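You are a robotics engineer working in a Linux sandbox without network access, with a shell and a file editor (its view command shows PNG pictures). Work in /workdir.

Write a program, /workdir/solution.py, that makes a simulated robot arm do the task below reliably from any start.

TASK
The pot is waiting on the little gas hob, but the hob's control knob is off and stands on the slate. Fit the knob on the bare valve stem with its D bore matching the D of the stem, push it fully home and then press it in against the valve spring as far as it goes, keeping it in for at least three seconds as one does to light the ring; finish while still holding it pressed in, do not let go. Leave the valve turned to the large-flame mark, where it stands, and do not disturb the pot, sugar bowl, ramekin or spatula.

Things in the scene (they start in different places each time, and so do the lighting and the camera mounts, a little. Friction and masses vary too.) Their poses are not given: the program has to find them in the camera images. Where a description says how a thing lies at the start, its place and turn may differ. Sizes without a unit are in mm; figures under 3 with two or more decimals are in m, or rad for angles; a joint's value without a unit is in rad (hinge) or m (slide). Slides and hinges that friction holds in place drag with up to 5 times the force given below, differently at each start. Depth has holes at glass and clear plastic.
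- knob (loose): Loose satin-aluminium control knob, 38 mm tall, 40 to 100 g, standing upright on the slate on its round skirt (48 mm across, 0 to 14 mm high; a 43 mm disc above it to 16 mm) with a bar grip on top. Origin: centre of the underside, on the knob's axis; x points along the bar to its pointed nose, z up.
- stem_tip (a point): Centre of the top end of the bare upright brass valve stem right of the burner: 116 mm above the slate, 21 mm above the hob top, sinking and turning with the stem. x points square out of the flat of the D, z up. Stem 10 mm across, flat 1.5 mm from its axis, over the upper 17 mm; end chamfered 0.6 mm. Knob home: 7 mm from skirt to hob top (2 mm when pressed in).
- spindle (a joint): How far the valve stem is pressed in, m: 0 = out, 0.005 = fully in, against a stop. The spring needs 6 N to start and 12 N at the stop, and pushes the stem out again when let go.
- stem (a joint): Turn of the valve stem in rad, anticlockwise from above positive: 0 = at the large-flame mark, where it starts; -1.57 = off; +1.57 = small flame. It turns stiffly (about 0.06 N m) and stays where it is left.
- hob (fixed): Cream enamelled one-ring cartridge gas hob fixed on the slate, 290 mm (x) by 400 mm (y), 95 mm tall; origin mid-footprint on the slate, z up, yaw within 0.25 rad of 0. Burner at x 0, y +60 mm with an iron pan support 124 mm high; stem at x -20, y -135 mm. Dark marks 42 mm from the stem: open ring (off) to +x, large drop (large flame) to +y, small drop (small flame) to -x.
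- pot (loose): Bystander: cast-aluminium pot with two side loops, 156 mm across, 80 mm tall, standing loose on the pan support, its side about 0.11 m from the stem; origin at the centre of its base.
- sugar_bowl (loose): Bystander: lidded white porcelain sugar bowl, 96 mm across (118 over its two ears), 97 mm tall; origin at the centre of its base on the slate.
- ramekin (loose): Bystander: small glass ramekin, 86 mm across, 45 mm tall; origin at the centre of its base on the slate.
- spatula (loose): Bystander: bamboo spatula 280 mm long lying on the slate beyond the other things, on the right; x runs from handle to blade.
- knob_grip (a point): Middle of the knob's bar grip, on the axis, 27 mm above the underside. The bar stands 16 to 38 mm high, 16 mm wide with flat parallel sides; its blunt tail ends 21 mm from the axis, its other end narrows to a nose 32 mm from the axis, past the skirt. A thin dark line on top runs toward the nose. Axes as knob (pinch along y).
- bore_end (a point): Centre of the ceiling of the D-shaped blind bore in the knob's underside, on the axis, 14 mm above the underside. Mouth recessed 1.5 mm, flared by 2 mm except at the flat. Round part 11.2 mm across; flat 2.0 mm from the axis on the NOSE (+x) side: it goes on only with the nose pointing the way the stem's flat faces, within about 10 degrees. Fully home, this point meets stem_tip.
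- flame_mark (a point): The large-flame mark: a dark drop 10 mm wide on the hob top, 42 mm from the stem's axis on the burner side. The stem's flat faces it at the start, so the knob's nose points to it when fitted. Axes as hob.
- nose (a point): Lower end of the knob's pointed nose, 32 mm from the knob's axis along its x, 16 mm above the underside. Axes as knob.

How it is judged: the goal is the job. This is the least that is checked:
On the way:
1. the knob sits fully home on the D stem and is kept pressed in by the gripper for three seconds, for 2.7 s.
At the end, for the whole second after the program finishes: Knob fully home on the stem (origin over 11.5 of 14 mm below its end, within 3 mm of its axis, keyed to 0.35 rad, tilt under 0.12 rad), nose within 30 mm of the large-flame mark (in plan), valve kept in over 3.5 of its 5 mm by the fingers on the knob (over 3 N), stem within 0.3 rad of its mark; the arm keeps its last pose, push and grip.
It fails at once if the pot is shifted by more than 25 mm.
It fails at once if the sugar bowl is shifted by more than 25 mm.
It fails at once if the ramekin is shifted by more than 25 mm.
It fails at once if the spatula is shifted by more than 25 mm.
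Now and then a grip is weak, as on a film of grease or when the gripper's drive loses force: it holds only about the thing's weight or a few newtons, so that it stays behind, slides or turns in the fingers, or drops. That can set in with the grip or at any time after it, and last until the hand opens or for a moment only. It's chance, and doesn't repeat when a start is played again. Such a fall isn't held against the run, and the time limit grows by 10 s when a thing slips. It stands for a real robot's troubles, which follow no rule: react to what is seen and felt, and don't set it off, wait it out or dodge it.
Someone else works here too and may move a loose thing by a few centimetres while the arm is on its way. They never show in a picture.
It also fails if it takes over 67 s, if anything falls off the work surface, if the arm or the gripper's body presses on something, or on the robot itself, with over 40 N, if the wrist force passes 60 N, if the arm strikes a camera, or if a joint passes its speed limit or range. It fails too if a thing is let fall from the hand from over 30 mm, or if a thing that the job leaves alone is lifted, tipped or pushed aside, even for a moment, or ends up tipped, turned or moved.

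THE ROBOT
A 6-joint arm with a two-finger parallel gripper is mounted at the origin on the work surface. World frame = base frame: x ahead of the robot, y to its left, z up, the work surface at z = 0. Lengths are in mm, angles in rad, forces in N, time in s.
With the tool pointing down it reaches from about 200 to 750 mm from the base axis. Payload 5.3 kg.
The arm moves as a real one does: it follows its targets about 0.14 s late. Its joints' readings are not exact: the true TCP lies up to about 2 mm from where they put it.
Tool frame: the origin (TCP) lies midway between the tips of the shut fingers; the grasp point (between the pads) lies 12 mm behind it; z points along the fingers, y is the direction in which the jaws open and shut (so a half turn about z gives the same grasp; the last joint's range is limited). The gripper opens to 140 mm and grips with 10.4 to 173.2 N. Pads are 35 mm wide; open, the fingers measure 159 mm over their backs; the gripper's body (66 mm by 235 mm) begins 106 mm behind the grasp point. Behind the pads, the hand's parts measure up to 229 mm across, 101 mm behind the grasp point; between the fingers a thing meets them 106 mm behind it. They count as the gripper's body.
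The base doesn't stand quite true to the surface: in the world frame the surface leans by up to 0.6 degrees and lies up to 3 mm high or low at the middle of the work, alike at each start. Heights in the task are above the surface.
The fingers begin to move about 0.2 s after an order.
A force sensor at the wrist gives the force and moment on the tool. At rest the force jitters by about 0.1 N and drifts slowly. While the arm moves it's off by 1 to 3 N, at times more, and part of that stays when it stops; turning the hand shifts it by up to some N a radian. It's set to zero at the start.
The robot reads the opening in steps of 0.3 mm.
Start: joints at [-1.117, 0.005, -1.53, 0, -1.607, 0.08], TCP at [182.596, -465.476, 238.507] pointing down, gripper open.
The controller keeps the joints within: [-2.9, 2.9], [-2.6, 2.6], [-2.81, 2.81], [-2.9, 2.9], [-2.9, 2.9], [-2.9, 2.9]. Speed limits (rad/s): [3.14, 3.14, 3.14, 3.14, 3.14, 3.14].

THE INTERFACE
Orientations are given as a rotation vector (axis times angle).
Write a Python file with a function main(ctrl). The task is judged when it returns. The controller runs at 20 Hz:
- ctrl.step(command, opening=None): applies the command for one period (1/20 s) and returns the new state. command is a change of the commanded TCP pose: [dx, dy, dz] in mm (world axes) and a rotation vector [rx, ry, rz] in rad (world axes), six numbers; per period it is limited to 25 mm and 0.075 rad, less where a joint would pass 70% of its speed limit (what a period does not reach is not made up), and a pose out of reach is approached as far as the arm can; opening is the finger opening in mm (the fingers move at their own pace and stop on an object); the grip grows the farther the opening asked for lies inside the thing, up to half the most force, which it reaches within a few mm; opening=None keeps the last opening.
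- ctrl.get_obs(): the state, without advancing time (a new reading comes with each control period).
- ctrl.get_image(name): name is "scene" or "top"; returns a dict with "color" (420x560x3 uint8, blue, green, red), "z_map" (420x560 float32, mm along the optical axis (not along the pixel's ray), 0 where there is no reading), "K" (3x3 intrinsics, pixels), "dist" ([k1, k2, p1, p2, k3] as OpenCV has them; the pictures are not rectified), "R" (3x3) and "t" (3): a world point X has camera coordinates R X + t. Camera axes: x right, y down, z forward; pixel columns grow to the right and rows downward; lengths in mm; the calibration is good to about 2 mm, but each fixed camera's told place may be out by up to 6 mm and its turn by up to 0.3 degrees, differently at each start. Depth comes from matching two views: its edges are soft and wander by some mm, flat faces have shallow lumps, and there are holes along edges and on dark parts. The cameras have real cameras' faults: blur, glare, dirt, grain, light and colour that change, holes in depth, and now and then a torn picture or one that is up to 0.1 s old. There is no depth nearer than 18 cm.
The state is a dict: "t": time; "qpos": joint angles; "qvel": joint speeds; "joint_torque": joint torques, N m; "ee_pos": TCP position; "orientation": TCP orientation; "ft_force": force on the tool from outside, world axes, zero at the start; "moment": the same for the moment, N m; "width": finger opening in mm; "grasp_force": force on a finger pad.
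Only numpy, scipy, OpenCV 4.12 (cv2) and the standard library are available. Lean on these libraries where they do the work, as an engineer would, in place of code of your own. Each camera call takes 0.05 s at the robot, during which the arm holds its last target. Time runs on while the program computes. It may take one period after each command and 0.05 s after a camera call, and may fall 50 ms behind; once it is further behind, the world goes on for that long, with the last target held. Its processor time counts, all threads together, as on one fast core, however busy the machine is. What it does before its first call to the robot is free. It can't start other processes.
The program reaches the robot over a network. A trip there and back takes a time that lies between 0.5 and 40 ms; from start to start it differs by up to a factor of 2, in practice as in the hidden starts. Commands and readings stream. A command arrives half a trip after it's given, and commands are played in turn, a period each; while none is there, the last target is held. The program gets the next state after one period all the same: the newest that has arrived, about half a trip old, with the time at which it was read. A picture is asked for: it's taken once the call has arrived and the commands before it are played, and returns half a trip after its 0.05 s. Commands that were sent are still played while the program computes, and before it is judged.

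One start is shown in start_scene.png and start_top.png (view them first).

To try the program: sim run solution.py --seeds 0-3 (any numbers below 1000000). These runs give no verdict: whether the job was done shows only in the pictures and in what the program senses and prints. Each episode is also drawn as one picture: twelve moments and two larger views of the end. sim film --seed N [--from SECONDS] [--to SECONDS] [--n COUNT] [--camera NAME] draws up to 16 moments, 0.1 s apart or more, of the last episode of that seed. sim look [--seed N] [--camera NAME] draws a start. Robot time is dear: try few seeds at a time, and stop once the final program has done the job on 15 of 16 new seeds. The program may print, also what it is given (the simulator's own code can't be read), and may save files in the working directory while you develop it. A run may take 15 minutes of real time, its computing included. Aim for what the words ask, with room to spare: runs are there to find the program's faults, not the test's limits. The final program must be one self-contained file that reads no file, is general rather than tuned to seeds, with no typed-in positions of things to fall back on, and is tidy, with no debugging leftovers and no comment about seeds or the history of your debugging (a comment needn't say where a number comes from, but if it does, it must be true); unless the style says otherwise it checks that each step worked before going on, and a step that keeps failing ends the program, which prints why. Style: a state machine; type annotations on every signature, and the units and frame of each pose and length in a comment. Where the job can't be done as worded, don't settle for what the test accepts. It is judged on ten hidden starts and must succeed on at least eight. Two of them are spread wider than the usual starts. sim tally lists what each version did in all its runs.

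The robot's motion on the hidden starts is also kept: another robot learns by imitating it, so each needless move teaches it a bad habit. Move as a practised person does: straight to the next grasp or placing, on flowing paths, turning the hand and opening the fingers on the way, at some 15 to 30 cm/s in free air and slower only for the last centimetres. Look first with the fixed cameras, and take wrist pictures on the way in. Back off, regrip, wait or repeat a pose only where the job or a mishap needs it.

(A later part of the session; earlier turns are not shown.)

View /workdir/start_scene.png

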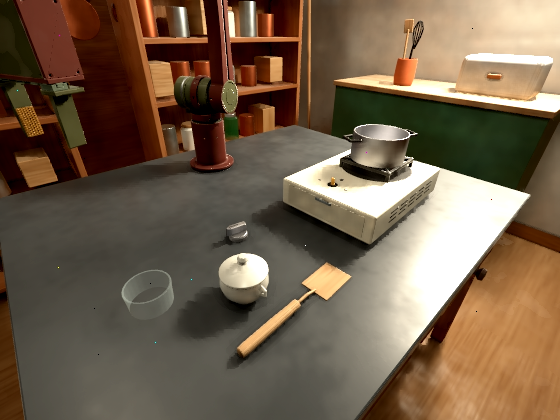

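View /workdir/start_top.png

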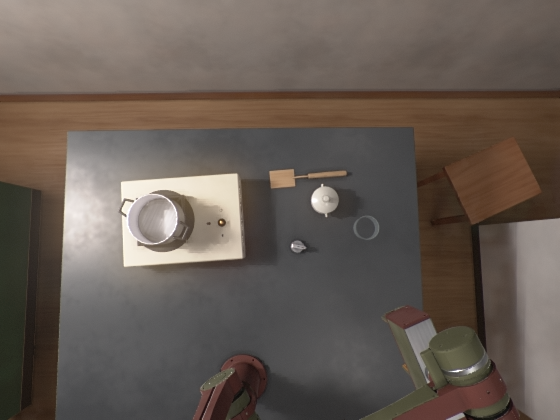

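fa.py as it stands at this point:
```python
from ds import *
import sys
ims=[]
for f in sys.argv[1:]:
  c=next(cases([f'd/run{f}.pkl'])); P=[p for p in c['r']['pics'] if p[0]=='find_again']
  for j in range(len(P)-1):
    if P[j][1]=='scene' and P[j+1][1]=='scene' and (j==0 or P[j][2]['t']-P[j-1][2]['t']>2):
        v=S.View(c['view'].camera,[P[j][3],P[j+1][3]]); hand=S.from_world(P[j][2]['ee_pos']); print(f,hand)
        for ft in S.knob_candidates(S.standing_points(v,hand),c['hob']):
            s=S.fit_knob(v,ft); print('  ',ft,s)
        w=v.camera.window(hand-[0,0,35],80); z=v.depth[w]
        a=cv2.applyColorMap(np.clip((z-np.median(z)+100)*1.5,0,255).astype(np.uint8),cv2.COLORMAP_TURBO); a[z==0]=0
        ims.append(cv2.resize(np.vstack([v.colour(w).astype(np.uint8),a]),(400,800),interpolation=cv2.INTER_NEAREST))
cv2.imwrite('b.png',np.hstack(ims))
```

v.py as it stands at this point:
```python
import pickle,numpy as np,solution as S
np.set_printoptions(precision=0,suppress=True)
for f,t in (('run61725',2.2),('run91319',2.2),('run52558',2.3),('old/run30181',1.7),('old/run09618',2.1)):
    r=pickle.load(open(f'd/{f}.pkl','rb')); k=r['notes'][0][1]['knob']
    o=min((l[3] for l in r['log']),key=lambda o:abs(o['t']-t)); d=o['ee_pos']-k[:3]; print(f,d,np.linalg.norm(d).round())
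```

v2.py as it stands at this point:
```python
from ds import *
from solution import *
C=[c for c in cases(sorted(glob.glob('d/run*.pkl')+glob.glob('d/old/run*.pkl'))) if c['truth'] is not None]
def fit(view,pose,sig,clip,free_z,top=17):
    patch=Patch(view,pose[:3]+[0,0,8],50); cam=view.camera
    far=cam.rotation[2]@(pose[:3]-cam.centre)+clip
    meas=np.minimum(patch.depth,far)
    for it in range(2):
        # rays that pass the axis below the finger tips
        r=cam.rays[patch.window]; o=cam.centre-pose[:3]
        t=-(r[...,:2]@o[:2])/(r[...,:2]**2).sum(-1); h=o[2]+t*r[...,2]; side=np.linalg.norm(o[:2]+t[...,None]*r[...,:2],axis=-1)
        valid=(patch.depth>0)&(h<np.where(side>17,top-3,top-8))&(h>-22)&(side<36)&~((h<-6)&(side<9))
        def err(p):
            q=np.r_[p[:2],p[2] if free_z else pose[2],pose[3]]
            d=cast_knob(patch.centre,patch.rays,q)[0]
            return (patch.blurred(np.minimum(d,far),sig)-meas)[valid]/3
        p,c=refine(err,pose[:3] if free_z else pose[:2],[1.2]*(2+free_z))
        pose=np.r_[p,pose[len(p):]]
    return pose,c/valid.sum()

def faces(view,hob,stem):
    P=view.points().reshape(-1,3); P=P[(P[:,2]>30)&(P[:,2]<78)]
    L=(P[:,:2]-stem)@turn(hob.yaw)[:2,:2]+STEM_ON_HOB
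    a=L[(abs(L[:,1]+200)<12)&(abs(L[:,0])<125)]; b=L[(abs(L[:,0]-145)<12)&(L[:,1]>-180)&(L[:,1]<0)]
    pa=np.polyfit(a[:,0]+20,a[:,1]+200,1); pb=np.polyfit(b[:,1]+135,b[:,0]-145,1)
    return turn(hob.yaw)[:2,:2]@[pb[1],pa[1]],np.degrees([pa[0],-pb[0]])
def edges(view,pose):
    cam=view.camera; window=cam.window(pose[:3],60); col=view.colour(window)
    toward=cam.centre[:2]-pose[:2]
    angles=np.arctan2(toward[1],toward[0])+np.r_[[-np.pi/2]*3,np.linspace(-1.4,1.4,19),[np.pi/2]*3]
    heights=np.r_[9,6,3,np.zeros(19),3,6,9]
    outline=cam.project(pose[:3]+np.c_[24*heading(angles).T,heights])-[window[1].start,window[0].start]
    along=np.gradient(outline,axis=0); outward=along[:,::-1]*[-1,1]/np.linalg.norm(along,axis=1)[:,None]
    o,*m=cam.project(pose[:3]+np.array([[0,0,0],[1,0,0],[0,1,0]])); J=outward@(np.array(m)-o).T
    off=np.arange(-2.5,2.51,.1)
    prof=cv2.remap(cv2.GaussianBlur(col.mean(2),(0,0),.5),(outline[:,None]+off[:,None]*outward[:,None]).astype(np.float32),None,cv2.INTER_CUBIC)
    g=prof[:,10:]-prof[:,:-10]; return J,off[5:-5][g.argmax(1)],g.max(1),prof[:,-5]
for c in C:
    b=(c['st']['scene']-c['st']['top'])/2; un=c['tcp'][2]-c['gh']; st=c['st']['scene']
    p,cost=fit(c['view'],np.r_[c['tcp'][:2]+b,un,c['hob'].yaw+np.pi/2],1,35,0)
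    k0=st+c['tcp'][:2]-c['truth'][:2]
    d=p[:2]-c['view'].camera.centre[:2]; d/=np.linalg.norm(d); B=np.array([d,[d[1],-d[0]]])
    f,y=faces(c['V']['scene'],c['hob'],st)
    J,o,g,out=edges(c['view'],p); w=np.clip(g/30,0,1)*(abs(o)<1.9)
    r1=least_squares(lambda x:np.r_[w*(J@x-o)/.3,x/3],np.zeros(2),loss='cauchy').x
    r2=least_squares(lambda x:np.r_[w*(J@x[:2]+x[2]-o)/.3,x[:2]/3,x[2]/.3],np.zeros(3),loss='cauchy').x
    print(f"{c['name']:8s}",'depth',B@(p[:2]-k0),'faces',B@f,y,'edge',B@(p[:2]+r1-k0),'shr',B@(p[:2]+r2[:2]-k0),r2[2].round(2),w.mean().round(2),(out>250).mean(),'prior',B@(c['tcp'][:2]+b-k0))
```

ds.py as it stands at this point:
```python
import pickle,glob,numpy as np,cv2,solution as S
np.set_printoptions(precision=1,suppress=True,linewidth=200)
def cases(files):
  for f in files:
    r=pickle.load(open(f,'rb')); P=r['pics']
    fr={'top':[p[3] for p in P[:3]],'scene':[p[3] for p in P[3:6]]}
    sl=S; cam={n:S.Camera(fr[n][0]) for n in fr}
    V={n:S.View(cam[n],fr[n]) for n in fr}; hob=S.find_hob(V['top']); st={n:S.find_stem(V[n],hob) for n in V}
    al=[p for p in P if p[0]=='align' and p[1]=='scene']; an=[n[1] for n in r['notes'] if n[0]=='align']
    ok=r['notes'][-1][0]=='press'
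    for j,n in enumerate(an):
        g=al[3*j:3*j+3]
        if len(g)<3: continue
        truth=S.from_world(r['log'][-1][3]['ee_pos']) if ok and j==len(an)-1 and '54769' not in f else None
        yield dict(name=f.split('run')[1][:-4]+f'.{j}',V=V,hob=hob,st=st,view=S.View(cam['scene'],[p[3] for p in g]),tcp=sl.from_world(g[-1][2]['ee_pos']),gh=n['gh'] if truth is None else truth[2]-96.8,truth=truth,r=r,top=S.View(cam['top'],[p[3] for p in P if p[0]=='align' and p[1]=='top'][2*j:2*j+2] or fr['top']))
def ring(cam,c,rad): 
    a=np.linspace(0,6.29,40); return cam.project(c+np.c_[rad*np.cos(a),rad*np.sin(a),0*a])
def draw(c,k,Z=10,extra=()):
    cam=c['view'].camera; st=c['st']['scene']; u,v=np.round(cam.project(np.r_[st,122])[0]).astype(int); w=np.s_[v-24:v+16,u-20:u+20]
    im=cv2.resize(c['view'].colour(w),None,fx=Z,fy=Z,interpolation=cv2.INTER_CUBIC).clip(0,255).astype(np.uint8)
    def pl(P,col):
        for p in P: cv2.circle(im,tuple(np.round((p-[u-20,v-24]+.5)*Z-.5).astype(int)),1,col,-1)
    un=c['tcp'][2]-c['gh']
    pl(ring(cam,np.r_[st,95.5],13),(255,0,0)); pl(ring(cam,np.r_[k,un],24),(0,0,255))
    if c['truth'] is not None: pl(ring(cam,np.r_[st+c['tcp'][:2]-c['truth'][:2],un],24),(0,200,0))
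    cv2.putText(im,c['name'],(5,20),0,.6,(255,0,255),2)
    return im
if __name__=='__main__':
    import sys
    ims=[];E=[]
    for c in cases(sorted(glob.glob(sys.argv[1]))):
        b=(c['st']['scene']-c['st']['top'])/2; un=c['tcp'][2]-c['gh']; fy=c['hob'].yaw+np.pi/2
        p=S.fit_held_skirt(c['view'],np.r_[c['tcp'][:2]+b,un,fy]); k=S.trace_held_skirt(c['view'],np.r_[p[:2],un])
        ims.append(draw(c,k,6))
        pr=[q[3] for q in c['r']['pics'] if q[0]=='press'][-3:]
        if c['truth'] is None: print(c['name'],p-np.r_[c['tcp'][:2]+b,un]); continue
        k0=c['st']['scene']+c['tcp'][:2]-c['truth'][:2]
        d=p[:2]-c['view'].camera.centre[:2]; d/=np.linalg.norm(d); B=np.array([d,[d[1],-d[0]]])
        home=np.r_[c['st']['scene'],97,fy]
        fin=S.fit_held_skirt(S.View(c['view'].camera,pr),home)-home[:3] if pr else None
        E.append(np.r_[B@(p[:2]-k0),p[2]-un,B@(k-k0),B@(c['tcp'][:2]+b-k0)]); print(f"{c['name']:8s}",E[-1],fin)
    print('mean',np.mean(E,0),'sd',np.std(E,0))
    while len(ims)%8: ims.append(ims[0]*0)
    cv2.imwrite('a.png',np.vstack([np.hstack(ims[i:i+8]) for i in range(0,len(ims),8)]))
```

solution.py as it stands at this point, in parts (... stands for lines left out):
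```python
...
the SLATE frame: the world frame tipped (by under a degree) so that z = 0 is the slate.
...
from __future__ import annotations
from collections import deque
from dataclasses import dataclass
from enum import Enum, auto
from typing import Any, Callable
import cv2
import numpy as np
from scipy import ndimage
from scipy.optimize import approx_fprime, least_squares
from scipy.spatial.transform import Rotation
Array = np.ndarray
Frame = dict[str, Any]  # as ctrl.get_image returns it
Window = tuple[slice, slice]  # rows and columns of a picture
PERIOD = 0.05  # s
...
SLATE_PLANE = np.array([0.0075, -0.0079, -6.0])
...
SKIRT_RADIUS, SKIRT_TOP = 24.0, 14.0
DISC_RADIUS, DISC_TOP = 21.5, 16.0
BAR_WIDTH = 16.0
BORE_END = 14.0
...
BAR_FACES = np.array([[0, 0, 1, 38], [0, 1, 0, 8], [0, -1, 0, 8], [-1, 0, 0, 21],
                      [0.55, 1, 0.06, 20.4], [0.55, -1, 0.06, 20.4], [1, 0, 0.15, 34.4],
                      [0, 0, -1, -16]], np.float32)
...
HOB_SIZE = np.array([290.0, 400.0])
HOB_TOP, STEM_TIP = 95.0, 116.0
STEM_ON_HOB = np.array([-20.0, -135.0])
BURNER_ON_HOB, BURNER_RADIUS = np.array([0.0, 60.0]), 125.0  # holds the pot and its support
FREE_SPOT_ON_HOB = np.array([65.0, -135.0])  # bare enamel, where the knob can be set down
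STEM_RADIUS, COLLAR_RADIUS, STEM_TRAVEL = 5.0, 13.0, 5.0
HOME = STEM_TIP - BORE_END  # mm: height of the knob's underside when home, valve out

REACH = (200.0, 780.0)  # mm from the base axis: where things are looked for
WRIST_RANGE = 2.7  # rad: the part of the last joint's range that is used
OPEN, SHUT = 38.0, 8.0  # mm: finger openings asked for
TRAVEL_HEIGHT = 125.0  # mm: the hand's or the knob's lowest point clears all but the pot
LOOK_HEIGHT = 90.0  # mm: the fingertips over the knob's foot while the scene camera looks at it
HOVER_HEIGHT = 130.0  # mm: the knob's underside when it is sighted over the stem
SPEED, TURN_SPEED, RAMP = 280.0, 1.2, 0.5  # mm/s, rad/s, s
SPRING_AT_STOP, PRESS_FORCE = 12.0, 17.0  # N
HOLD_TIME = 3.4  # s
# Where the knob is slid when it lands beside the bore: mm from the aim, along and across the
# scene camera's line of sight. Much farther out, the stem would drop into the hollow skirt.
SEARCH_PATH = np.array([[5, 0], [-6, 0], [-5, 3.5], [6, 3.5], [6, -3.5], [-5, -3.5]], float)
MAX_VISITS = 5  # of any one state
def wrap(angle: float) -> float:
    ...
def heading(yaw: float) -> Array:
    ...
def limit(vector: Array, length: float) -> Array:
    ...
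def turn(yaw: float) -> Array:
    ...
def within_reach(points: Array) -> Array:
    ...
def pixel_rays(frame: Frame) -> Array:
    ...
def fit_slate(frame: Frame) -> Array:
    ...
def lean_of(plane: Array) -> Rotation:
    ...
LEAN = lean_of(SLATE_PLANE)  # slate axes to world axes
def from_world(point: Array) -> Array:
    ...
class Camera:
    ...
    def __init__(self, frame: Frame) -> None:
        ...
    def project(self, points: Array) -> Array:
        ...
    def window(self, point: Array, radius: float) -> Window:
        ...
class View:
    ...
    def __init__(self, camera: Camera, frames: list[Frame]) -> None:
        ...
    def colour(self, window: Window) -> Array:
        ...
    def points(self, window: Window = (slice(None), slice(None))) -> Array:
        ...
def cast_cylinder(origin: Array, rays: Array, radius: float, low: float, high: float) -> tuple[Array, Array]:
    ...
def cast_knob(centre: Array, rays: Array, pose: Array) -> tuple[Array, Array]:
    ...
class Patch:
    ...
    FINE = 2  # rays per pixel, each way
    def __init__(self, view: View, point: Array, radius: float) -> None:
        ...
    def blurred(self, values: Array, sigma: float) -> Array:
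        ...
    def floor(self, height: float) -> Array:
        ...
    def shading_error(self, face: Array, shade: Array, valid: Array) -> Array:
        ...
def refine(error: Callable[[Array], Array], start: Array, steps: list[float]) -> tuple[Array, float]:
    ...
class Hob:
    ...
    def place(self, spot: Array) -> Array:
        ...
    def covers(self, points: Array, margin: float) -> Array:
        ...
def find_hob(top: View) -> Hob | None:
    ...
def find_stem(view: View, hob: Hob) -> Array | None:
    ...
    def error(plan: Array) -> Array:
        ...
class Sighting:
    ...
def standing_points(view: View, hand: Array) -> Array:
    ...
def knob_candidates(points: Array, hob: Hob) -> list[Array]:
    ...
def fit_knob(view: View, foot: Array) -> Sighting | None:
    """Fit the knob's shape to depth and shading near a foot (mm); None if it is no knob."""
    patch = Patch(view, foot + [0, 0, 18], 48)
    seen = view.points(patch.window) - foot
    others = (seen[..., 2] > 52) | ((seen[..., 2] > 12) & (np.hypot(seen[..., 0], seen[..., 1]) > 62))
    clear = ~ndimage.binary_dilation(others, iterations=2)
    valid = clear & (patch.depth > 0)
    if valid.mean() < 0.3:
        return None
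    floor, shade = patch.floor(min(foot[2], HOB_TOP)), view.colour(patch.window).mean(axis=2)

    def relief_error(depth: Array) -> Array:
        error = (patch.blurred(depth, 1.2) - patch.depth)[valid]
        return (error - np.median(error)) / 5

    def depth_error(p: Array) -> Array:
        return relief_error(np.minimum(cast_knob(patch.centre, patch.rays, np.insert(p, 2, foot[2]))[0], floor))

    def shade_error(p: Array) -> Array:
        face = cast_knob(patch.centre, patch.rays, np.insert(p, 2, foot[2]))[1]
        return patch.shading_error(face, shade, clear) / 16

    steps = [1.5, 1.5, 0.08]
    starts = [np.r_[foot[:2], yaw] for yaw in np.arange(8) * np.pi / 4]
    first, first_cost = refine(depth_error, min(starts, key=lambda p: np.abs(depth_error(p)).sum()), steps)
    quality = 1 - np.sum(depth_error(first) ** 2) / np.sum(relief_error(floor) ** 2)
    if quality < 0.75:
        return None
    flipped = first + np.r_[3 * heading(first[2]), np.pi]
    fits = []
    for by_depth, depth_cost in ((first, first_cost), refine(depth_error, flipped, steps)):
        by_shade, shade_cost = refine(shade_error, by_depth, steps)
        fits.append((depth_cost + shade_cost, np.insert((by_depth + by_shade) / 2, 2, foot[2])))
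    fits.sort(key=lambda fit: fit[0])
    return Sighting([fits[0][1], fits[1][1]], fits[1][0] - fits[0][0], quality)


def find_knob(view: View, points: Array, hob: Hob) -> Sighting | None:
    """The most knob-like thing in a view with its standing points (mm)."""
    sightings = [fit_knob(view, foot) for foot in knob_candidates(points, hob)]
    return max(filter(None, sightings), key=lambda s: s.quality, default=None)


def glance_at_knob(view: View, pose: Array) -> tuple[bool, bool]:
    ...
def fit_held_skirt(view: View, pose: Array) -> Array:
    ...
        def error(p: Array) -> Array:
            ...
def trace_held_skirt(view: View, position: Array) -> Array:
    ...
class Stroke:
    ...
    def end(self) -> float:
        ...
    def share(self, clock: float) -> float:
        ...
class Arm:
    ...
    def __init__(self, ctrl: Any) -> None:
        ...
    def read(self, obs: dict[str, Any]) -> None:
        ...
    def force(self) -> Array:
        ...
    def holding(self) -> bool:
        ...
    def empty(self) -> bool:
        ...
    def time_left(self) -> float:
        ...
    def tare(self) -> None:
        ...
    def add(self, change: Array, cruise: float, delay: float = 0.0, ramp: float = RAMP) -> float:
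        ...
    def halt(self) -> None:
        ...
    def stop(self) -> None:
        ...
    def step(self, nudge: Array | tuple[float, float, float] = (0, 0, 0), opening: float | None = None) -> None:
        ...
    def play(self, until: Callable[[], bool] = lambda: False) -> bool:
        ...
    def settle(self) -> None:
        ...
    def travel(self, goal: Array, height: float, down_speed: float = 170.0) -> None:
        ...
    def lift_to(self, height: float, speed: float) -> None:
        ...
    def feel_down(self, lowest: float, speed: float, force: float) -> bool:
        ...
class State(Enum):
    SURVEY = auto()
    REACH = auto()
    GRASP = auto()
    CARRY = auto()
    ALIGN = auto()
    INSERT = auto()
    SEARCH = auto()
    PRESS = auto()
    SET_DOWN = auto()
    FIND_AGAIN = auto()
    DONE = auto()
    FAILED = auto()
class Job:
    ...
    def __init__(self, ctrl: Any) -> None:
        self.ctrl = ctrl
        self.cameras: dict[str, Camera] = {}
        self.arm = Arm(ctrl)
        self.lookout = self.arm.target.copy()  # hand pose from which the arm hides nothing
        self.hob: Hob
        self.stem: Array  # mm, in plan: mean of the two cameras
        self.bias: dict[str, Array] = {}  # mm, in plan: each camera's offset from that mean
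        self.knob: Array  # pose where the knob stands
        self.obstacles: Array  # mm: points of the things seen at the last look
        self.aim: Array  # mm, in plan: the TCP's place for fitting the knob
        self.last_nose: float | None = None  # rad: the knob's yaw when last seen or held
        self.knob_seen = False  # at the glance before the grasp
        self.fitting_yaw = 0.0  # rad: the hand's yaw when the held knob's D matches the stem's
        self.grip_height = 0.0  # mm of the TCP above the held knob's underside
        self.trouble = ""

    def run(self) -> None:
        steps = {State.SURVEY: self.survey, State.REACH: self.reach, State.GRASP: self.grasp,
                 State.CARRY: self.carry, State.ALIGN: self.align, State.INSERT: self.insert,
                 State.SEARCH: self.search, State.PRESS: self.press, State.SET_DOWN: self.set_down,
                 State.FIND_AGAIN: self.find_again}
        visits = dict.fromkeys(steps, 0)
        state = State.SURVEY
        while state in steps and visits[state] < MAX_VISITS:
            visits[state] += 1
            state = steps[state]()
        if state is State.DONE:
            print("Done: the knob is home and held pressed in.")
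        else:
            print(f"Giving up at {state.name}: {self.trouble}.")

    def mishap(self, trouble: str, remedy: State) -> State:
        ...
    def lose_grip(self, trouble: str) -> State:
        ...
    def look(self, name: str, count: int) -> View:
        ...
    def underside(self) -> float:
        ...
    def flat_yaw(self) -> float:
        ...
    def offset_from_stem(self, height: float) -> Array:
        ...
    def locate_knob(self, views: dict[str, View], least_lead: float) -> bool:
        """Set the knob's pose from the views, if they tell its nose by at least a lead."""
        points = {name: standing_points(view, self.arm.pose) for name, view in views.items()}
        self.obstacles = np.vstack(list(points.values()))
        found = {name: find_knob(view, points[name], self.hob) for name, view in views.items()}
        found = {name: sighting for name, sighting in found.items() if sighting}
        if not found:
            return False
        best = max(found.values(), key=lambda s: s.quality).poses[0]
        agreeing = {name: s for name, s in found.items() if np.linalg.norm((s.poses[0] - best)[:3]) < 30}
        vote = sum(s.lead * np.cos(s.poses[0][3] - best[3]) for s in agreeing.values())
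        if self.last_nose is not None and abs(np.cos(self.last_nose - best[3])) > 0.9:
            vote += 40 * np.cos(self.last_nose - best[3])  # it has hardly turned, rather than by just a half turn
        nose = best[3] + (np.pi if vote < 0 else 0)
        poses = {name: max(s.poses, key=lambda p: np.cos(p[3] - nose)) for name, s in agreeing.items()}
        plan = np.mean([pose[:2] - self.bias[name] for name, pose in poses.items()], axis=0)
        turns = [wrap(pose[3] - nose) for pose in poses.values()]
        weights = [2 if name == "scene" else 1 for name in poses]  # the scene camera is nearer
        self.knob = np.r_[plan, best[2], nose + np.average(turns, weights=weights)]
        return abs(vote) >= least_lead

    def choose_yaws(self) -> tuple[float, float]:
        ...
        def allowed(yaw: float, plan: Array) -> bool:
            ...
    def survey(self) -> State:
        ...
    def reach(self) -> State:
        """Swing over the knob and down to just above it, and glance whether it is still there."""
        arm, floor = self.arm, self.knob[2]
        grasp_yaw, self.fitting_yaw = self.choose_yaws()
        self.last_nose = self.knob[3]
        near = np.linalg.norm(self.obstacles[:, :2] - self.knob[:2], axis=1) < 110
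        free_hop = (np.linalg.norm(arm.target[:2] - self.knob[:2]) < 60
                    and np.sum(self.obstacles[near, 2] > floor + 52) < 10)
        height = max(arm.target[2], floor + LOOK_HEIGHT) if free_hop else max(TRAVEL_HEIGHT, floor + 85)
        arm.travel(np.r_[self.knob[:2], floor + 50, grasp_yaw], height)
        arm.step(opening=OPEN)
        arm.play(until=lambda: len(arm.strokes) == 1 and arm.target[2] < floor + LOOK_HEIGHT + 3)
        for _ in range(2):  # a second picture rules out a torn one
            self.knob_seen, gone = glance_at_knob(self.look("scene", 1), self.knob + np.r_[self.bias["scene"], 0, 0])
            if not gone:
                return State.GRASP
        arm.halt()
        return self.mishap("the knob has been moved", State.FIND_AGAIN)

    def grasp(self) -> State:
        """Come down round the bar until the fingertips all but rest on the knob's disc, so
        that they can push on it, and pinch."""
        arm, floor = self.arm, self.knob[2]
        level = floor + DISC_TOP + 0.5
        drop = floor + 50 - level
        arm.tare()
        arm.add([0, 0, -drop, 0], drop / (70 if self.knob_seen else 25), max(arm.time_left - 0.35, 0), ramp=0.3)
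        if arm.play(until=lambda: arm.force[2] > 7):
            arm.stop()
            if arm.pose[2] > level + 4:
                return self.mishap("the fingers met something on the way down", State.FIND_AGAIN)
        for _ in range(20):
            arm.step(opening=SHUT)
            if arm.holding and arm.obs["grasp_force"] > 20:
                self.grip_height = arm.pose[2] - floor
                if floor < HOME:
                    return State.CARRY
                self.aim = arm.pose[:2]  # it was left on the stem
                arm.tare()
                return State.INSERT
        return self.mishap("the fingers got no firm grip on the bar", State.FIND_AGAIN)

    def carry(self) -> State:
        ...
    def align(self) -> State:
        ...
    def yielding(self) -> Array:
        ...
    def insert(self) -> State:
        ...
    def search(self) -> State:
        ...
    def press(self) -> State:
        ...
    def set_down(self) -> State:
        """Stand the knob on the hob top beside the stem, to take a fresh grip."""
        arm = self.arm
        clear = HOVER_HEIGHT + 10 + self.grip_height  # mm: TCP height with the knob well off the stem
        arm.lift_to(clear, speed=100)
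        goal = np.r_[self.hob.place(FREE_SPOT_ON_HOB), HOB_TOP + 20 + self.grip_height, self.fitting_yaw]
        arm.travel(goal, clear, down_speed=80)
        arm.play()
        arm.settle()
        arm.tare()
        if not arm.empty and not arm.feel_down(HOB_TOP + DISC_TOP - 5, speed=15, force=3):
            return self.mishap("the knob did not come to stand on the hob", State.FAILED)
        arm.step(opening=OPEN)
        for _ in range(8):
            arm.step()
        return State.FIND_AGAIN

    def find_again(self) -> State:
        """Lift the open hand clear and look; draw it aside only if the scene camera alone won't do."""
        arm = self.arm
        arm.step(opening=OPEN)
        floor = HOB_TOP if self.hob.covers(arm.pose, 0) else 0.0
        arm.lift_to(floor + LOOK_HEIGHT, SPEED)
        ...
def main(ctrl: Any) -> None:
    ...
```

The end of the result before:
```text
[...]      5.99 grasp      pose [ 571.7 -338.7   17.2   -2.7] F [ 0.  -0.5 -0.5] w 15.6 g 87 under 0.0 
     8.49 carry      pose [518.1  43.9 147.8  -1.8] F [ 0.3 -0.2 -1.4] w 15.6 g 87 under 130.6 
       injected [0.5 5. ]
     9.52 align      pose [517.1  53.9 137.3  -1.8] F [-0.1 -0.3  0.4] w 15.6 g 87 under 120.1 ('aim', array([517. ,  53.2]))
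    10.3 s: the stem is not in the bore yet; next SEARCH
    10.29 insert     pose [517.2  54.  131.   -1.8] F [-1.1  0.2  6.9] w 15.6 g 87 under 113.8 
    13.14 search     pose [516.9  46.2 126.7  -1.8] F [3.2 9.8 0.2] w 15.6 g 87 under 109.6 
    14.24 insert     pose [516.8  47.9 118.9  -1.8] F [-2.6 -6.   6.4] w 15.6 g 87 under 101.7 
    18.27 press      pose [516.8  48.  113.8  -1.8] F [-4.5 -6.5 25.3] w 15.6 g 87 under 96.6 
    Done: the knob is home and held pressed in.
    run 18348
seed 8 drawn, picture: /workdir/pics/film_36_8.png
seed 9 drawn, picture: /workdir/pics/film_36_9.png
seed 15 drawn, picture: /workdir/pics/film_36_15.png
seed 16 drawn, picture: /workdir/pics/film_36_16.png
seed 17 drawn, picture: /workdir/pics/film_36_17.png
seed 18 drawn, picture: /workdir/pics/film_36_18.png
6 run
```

```bash
cd /workdir; sed -i 's/    if quality < 0.75:/    if __name__=="solution": print("q",foot,first,quality)\n    if quality < 0.75:/' solution.py; python3 fa.py 91220; sed -i '/__name__=="solution"/d' solution.py; python3 - <<'E'
import pickle,numpy as np,solution as S
np.set_printoptions(precision=0,suppress=True)
for f,t in (('run44387',1.8),('run18348',2.2)):
    r=pickle.load(open(f'd/{f}.pkl','rb')); k=r['notes'][0][1]['knob']
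    o=min((l[3] for l in r['log']),key=lambda o:abs(o['t']-t)); d=o['ee_pos']-k[:3]; print(f,d,np.linalg.norm(d).round())
E
```

View /workdir/b.png

```text
91220 [ 481.2 -278.3   86.9]
q [595.1 -10.  102. ] [594.   -8.6   5.3] -1.5317292
   [595.1 -10.  102. ] None
q [ 464.5 -288.8    0. ] [ 460.7 -285.5    3.9] 0.55740446
   [ 464.5 -288.8    0. ] None
run44387 [-162.  -87.  199.] 271.0
run18348 [-139.  -40.  169.] 223.0
```

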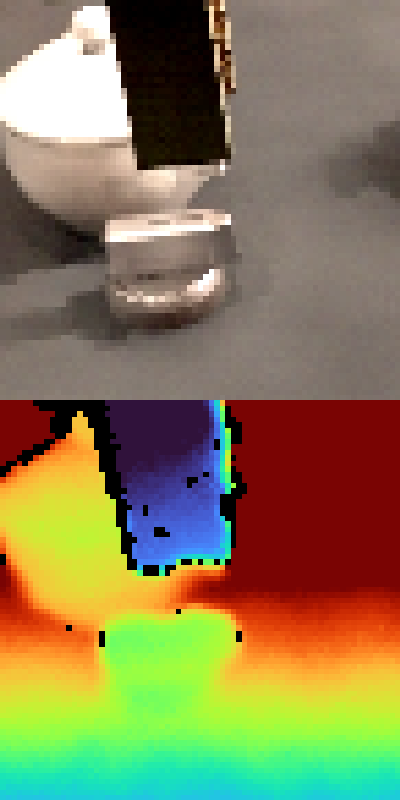

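```bash
cd /workdir; cat > reg.py <<'E'
from ds import *
import sys,os
seen=set()
for f in sorted(glob.glob('d/run*.pkl')+glob.glob('d/old/run*.pkl')):
    c=next(cases([f]),None)
    if c is None: continue
    key=tuple(np.round(c['hob'].centre/4))
    if key in seen: continue
    seen.add(key); out=[]
    for n,v in c['V'].items():
        ss=sorted(filter(None,[S.fit_knob(v,ft) for ft in S.knob_candidates(S.standing_points(v,np.array([184,-467,239])),c['hob'])]),key=lambda s:-s.quality)
        out.append(f"{n} "+' | '.join(f"{s.poses[0][0]:.0f},{s.poses[0][1]:.0f} {np.degrees(S.wrap(s.poses[0][3])):5.0f} L{s.lead:4.0f} q{s.quality:.2f}" for s in ss))
    print(f"{c['name']:8s}",*out,sep='   ')
E
python3 reg.py > r0; python3 - <<'E'
s=open('/workdir/solution.py').read()
a='''    others = (seen[..., 2] > 52) | ((seen[..., 2] > 12) & (np.hypot(seen[..., 0], seen[..., 1]) > 62))
    clear = ~ndimage.binary_dilation(others, iterations=2)
'''
assert a in s
s=s.replace(a,'''    taller = seen[..., 2] > 52
    beside = (seen[..., 2] > 8) & (np.hypot(seen[..., 0], seen[..., 1]) > 46)
    clear = ~(ndimage.binary_dilation(taller, iterations=2) | ndimage.binary_dilation(beside))
''')
open('/workdir/solution.py','w').write(s)
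E
python3 reg.py > r1; paste r0 r1 | cut -c1-220; python3 fa.py 91220
```

```text
0.0        top 506,-327   167 L  54 q0.92   scene 503,-325   169 L  66 q0.98	0.0        top 506,-327   167 L  54 q0.92   scene 502,-325   169 L  69 q0.98
1.0        top 540,-362   -23 L  80 q0.95   scene 531,-365   -18 L 205 q0.96	1.0        top 540,-362   -23 L  80 q0.95   scene 531,-365   -18 L 174 q0.97
12444.0    top 436,-290  -118 L  31 q0.91   scene 438,-289  -108 L 244 q0.88	12444.0    top 436,-290  -118 L  31 q0.91   scene 438,-289  -109 L 208 q0.98
2.0        top 670,-242   106 L  48 q0.89   scene 677,-249   104 L 127 q0.98	2.0        top 670,-242   106 L  48 q0.89   scene 677,-250   106 L 135 q0.98
30181.0    top 443,-244    93 L  57 q0.94   scene 444,-247    92 L 115 q0.97	30181.0    top 443,-244    93 L  57 q0.94   scene 443,-247    93 L 111 q0.97
37166.0    top 441,-240   -29 L  74 q0.90   scene 450,-236   -34 L  71 q0.97	37166.0    top 441,-240   -29 L  74 q0.90   scene 449,-235   -35 L  53 q0.97
42306.0    top 552,-326    44 L  44 q0.93   scene 556,-330    51 L 333 q0.94	42306.0    top 551,-326    43 L  61 q0.93   scene 556,-329    50 L 334 q0.95
47327.0    top 602,-160   -90 L  36 q0.94   scene 604,-162   -88 L 121 q0.97	47327.0    top 602,-160   -90 L  36 q0.94   scene 604,-162   -87 L  98 q0.98
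52558.0    top 593,-207   158 L  47 q0.94   scene 590,-208   156 L 128 q0.96	52558.0    top 593,-207   158 L  47 q0.94   scene 591,-209   156 L 125 q0.97
54270.0    top 358,-360  -133 L  21 q0.90   scene 365,-363  -136 L 159 q0.97	54270.0    top 358,-360  -133 L  21 q0.90   scene 364,-363  -137 L 150 q0.97
55609.0    top 459,-418    89 L  82 q0.93   scene 457,-412    92 L 321 q0.98	55609.0    top 459,-418    89 L  82 q0.93   scene 456,-412    94 L 282 q0.99
61725.0    top 413,-213   -41 L  41 q0.94   scene 415,-209   -40 L  31 q0.97	61725.0    top 413,-213   -41 L  41 q0.94   scene 415,-208   -42 L   6 q0.98
91012.0    top 549,-167  -167 L  30 q0.93   scene 550,-174  -172 L  21 q0.94	91012.0    top 549,-167  -167 L  30 q0.93   scene 550,-174  -173 L   6 q0.96
91319.0    top 485,-277    57 L  20 q0.88   scene 	91319.0    top 485,-277    58 L  23 q0.94   scene 481,-280    60 L 170 q0.97
93717.0    top 491,-340  -104 L  42 q0.91   scene 491,-347  -104 L 202 q0.96	93717.0    top 491,-340  -104 L  42 q0.91   scene 491,-347  -105 L 191 q0.96
18348.0    top 541,-354    26 L  47 q0.88   scene 541,-354    27 L  51 q0.98	18348.0    top 541,-354    26 L  57 q0.88   scene 541,-354    27 L  43 q0.98
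31438.0    top 400,-478    24 L  48 q0.95   scene 397,-480    23 L  61 q0.97	31438.0    top 400,-478    24 L  48 q0.95   scene 396,-479    20 L  76 q0.97
44387.0    top 437,-328  -166 L  48 q0.94   scene 451,-325  -163 L  39 q0.97	44387.0    top 437,-328  -166 L  48 q0.94   scene 450,-325  -165 L  24 q0.98
60434.0    top 522,-277   -72 L  30 q0.88   scene 531,-280   -74 L  75 q0.98	60434.0    top 522,-277   -72 L  30 q0.88   scene 531,-280   -74 L  74 q0.98
91220 [ 481.2 -278.3   86.9]
   [595.1 -10.  102. ] None
   [ 464.5 -288.8    0. ] None
```

```bash
cd /workdir; cat > v.py <<'E'
from ds import *
from solution import *
c=next(cases(['d/run91220.pkl'])); P=[p for p in c['r']['pics'] if p[0]=='find_again']
v=View(c['view'].camera,[P[0][3],P[1][3]]); foot=np.array([464.5,-288.8,0])
patch=Patch(v,foot+[0,0,18],48); seen=v.points(patch.window)-foot
np.set_printoptions(precision=0,linewidth=250,nanstr='.',threshold=99999)
print(np.nan_to_num(seen[:20,:,2],nan=-1).astype(int)); print(np.nan_to_num(np.hypot(seen[:20,:,0],seen[:20,:,1]),nan=-1).astype(int))
E
python3 v.py
```

```text
[[54 55 55 56 55 55 55 54 55 53 55 55 -1 -1 95 97 97 95 97 96 95 94 93 92 91 91 90 92 91 88 89 77  5  4  0 -1  0 -2 -1  0  0  0]
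 [52 52 52 52 52 52 52 51 51 51 52 51 52 -1 94 95 94 94 94 93 92 88 85 82 80 78 78 79 81 82 81 69  1  1 -1 -1 -2 -2 -2  0  0  0]
 [48 48 48 49 49 50 49 49 49 49 48 48 49 -1 -1 90 90 90 89 88 84 85 62 -1 -1 57 -1 64 63 -1 67 -1 -1  1 -1 -2 -2 -2 -1 -1 -1 -1]
 [46 45 47 47 47 48 47 46 48 46 46 46 46 -1 -1 81 -1 -1 -1 77 -1 -1 45 44 41 39 39 44 43 44 34  6  7  0 -2 -2 -2 -2 -2  0 -1  0]
 [43 44 44 45 44 44 45 44 44 44 43 43 42 43 49 63 -1 -1 -1 65 -1 37 36 32 30 28 25 25 27 26 20 10  3  0 -1 -3 -2 -2 -2 -1 -1  0]
 [40 41 42 42 42 42 42 42 42 41 41 40 40 39 41 43 43 43 44 42 36 33 30 26 23 19 16 13 13 13  9  4  0 -1 -1 -1 -1  0 -1  0 -1 -1]
 [38 38 39 39 40 40 41 40 39 38 38 39 37 37 37 36 35 36 36 33 31 28 25 20 18 12  8  5  4  3  2  1  0  0 -1  0  0  0 -1 -1 -1 -1]
 [36 36 37 37 37 37 37 36 37 36 36 36 34 33 33 32 34 32 31 30 27 24 21 16 12  6  4  1  0  0  0  0  0  0  0  0  0  0  0 -1 -1 -2]
 [33 34 33 34 34 35 35 34 34 33 32 32 30 30 31 30 29 28 28 26 24 21 17 12  7  3  2  1  0  0 -1 -1  0  0  0  1  0  0  1  0  0 -1]
 [29 29 31 31 30 31 30 31 30 29 29 29 28 27 27 27 27 25 25 23 21 17 14 10  7  5  5  3  1  1  0  0  0  0  0  0  1  1  0  0  0 -2]
 [25 25 26 26 27 27 28 27 27 27 28 25 26 27 25 25 24 23 21 21 17 16 16 15 18 20 18 13 10  7  4  3  1  1  2  3  2  1  2  0  1  0]
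 [20 22 23 23 24 25 24 25 25 25 26 26 27 29 28 27 26 25 23 22 19 21 -1 29 30 30 28 27 24 21 17 12  6  2  1  1  1  1  1  0  0  0]
 [12 15 17 18 19 20 20 21 22 25 27 29 31 33 32 34 32 31 29 26 27 28 32 34 35 37 36 35 34 33 29 24 13  5  2  2  1  1  1  1  0  0]
 [ 5  7 10 12 14 15 16 17 20 29 30 35 34 36 36 37 37 36 34 33 33 34 36 36 37 38 38 36 35 35 34 28 20  8  4  1  2  1  0  0  0  0]
 [ 1  2 -1  6  8  9 10 13 21 31 34 36 37 37 37 38 37 37 37 36 37 36 37 37 36 36 36 36 35 34 32 29 23 11  3  1  1  0  1  0  0  0]
 [ 1  1  2  1  3  2  5  8 -1 32 36 37 37 37 38 37 36 36 36 36 36 35 36 35 35 34 35 34 33 32 30 29 24 -1  5  2  0  1  0  0  0  0]
 [ 1  0  0  1  0  0  1  7 -1 33 37 35 36 36 36 36 35 34 34 34 34 34 34 33 34 33 32 32 30 29 28 26 22 -1  5  2  0  0  0  0  0  0]
 [ 1  0  1  1  0  0  1  9 -1 32 34 34 33 33 34 34 33 34 32 34 31 32 31 31 32 30 30 29 28 28 26 23 20 14  5  1  0  1  0  0  0  0]
 [ 1  2  1  0  0  1  1  8 19 30 32 32 31 30 31 31 31 31 30 30 29 29 29 28 28 29 27 26 25 25 23 21 16 10  3  1  1  0  0  0  0  0]
 [ 1  1  1  1  0  0  1  5 18 26 29 28 28 27 27 28 28 27 27 27 27 27 27 25 26 26 25 24 23 22 20 16 12  6  3  1  0  0  0  1  0  0]]
[[ 57  54  52  50  49  47  45  45  42  42  39  37  -1  -1  32  35  35  33  36  36  36  35  34  34  33  35  36  39  39  38  41  31 102 104 111 113 112 115 114 113 113 113]
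 [ 57  56  53  51  49  48  46  45  43  41  40  39  36  -1  34  35  35  35  35  35  34  29  26  23  22  21  23  26  30  33  34  28 103 104 109 108 110 110 111 108 109 109]
 [ 59  57  55  52  50  47  46  44  43  41  40  39  36  -1  -1  32  32  33  32  31  26  28  11  -1  -1  19  -1  19  21  -1  26  -1 103 100 105 106 105 106 105 106 105 106]
 [ 59  57  53  51  49  47  45  45  41  42  41  39  38  -1  -1  21  -1  -1  -1  18  -1  -1  31  32  36  39  39  34  35  35  48  87  86  97 101 102 101 102 101 100 102 101]
 [ 59  56  54  51  50  48  46  45  43  41  40  39  39  36  26   6  -1  -1  -1   4  -1  39  40  45  48  52  56  55  53  55  63  77  88  94  95  98  97  97  97  96  97  97]
 [ 60  57  53  52  49  48  46  44  42  42  40  39  39  38  34  30  29  28  25  27  35  40  45  50  54  60  65  68  69  68  74  81  88  90  90  91  91  91  92  91  93  94]
 [ 59  57  54  52  49  47  44  43  43  42  41  38  38  38  36  37  37  34  33  37  39  43  48  54  57  67  71  76  78  78  80  82  84  84  86  85  85  86  88  89  88  90]
 [ 59  57  54  52  49  48  46  45  42  41  40  39  39  39  38  38  35  36  37  38  41  45  48  56  62  70  74  76  80  79  79  80  80  81  80  81  81  82  82  84  85  87]
 [ 60  56  55  53  50  47  45  45  43  43  41  41  41  39  38  37  37  38  37  39  42  46  51  57  65  70  72  73  74  75  76  77  76  75  76  75  76  78  76  79  79  82]
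 [ 61  59  55  53  51  49  48  45  44  44  42  41  40  40  39  38  37  38  38  39  41  48  51  57  61  63  63  65  69  68  69  72  71  71  70  71  70  71  73  74  77  79]
 [ 63  61  58  55  53  51  48  46  45  44  41  42  39  37  37  37  37  37  40  38  43  44  44  45  40  38  40  47  51  56  60  62  65  65  65  64  66  68  67  70  71  73]
 [ 66  62  59  57  53  51  49  46  44  43  39  37  34  31  30  29  29  30  32  33  36  32  -1  21  20  21  24  26  30  34  40  46  54  60  61  62  63  63  65  67  68  69]
 [ 73  67  62  59  56  53  51  48  45  40  35  30  26  22  21  17  18  18  20  22  21  18  13  11  11  12  14  16  18  21  25  31  43  53  56  58  59  60  61  62  64  66]
 [ 78  74  68  63  59  56  53  50  44  31  28  22  20  17  14  11   9   8   8  10   8   7   5   7   9  11  13  15  17  20  22  25  32  45  51  55  55  57  59  60  61  63]
 [ 80  77  -1  68  64  61  57  51  39  28  23  19  16  14  12   9   8   5   3   1   0   2   5   7   9  11  13  16  18  20  21  24  28  38  48  51  52  54  55  57  60  60]
 [ 77  75  72  71  67  66  60  54  -1  25  20  18  16  14  12  10   8   6   4   3   3   3   6   8   9  11  14  16  17  19  21  23  26  -1  43  47  50  51  53  54  55  57]
 [ 73  72  70  68  67  66  61  52  -1  23  20  18  16  14  12  11   9   6   5   4   4   5   6   8  10  12  13  15  17  19  21  23  25  -1  39  44  47  48  50  52  53  54]
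 [ 70  69  66  64  64  62  59  47  -1  23  21  19  17  15  13  11   9   8   5   7   4   6   6   8  11  11  13  15  17  19  21  23  25  29  37  42  44  45  48  49  51  52]
 [ 67  65  63  63  61  58  55  45  32  24  21  19  17  15  13  11  10   9   6   5   5   6   7   8   9  12  13  15  17  19  20  22  25  29  36  39  41  43  45  46  49  50]
 [ 65  62  60  58  57  55  52  45  31  24  22  20  18  15  13  12  10   8   7   6   6   6   8   7  10  12  13  15  16  18  20  22  25  30  34  37  39  41  42  43  46  48]]
```

```bash
cd /workdir; python3 - <<'E'
s=open('solution.py').read()
def cut(a,b,new):
    global s
    i=s.index(a); j=s.index(b,i); s=s[:i]+new+s[j:]
def rep(a,b):
    global s
    assert a in s,a
    s=s.replace(a,b)
cut("    taller = seen","    valid = clear","""    others = (seen[..., 2] > 52) | ((seen[..., 2] > 12) & (np.hypot(seen[..., 0], seen[..., 1]) > 62))
    clear = ~ndimage.binary_dilation(others, iterations=2)
""")
rep("""    quality = 1 - np.sum(depth_error(first) ** 2) / np.sum(relief_error(floor) ** 2)
""","""    error, relief = depth_error(first), relief_error(floor)
    # Judge the fit where the knob is or should be, as a neighbour may stand close by.
    own = (np.linalg.norm(seen[valid][:, :2] + foot[:2] - first[:2], axis=1) < 33) | (relief - error > 1)
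    quality = 1 - np.sum(error[own] ** 2) / max(np.sum(relief[own] ** 2), 1.0)
""")
rep("    if quality < 0.75:","    if quality < 0.8:")
rep("OPEN, SHUT = 38.0, 8.0  # mm: finger openings asked for","OPEN, SHUT = 33.0, 8.0  # mm: finger openings; open, their backs barely pass the knob's skirt")
rep("        arm.step(opening=OPEN)\n        arm.play(until=lambda: len","        arm.step(opening=self.opening)\n        arm.play(until=lambda: len")
rep("        self.knob_seen = False","        self.opening = OPEN  # mm, for the next grasp\n        self.knob_seen = False")
rep('''                return self.mishap("the fingers met''','''                self.opening += 6
                return self.mishap("the fingers met''')
cut("        near = np.linalg.norm(self.obstacles","        arm.travel(np.r_[self.knob[:2], floor + 50",'''        short_hop = np.linalg.norm(arm.target[:2] - self.knob[:2]) < 60
        height = max(HOP_HEIGHT if short_hop else TRAVEL_HEIGHT, floor + LOOK_HEIGHT)
''')
rep("LOOK_HEIGHT = 90.0","HOP_HEIGHT = 105.0  # mm: clears the things on the slate and the hob's edge\nLOOK_HEIGHT = 90.0")
rep("        self.obstacles: Array  # mm: points of the things seen at the last look\n","")
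cut("        points = {name: standing_points","        found = {name: sighting","        found = {name: find_knob(view, self.hob, self.arm.pose) for name, view in views.items()}\n")
cut("def find_knob(","    return max(filter",'''def find_knob(view: View, hob: Hob, hand: Array) -> Sighting | None:
    """The most knob-like thing in a view; the hand's position is in mm."""
    sightings = [fit_knob(view, foot) for foot in knob_candidates(standing_points(view, hand), hob)]
''')
open('solution.py','w').write(s)
E
sed 's/if quality < 0.8:/if quality < 0.8:\n        REJ.append(round(float(quality),2))/; s/^PERIOD = /REJ=[]\nPERIOD = /' solution.py > /tmp/solution.py; cp ds.py reg.py /tmp/; echo "print(sorted(S.REJ)[-12:])" >> /tmp/reg.py; python3 /tmp/reg.py; python3 fa.py 91220
```

```text
0.0        top 506,-327   167 L  54 q0.96   scene 503,-325   169 L  66 q0.99
1.0        top 540,-362   -23 L  80 q0.98   scene 531,-365   -18 L 205 q0.97
12444.0    top 436,-290  -118 L  31 q0.95 | 705,187    77 L   2 q0.92   scene 438,-289  -108 L 244 q0.96
2.0        top 670,-242   106 L  48 q0.93 | 752,41  -128 L  12 q0.81   scene 677,-249   104 L 127 q0.98
30181.0    top 443,-244    93 L  57 q0.96   scene 444,-247    92 L 115 q0.98
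37166.0    top 441,-240   -29 L  74 q0.94   scene 450,-236   -34 L  71 q0.98
42306.0    top 552,-326    44 L  44 q0.96   scene 556,-330    51 L 333 q0.95
47327.0    top 602,-160   -90 L  36 q0.96   scene 604,-162   -88 L 121 q0.98
52558.0    top 593,-207   158 L  47 q0.98 | 737,58   -47 L   3 q0.86   scene 590,-208   156 L 128 q0.98
54270.0    top 358,-360  -133 L  21 q0.94   scene 365,-363  -136 L 159 q0.98
55609.0    top 459,-418    89 L  82 q0.96   scene 457,-412    92 L 321 q0.99
61725.0    top 413,-213   -41 L  41 q0.97 | 729,176    97 L   1 q0.93   scene 415,-209   -40 L  31 q0.98
91012.0    top 549,-167  -167 L  30 q0.97 | 766,62   140 L   3 q0.81   scene 550,-174  -172 L  21 q0.96
91319.0    top 485,-277    57 L  20 q0.97   scene 481,-280    58 L 209 q0.98
93717.0    top 491,-340  -104 L  42 q0.96   scene 491,-347  -104 L 202 q0.96
18348.0    top 541,-354    26 L  47 q0.94 | 470,421   -14 L   2 q0.86   scene 541,-354    27 L  51 q0.98
31438.0    top 400,-478    24 L  48 q0.98   scene 397,-480    23 L  61 q0.98
44387.0    top 437,-328  -166 L  48 q0.97 | 707,-13   -54 L   1 q0.82   scene 451,-325  -163 L  39 q0.98
60434.0    top 522,-277   -72 L  30 q0.94   scene 531,-280   -74 L  75 q0.98
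[-5.17, 0.51, 0.55, 0.62, 0.65, 0.65, 0.68, 0.7, 0.71, 0.74, 0.75, 0.8]
91220 [ 481.2 -278.3   86.9]
   [595.1 -10.  102. ] None
   [ 464.5 -288.8    0. ] Sighting(poses=[array([ 459.7, -289.6,    0. ,    7.2]), array([ 462.4, -287.1,    0. ,    4. ])], lead=np.float64(178.4892919468275), quality=np.float32(0.90154064))
```

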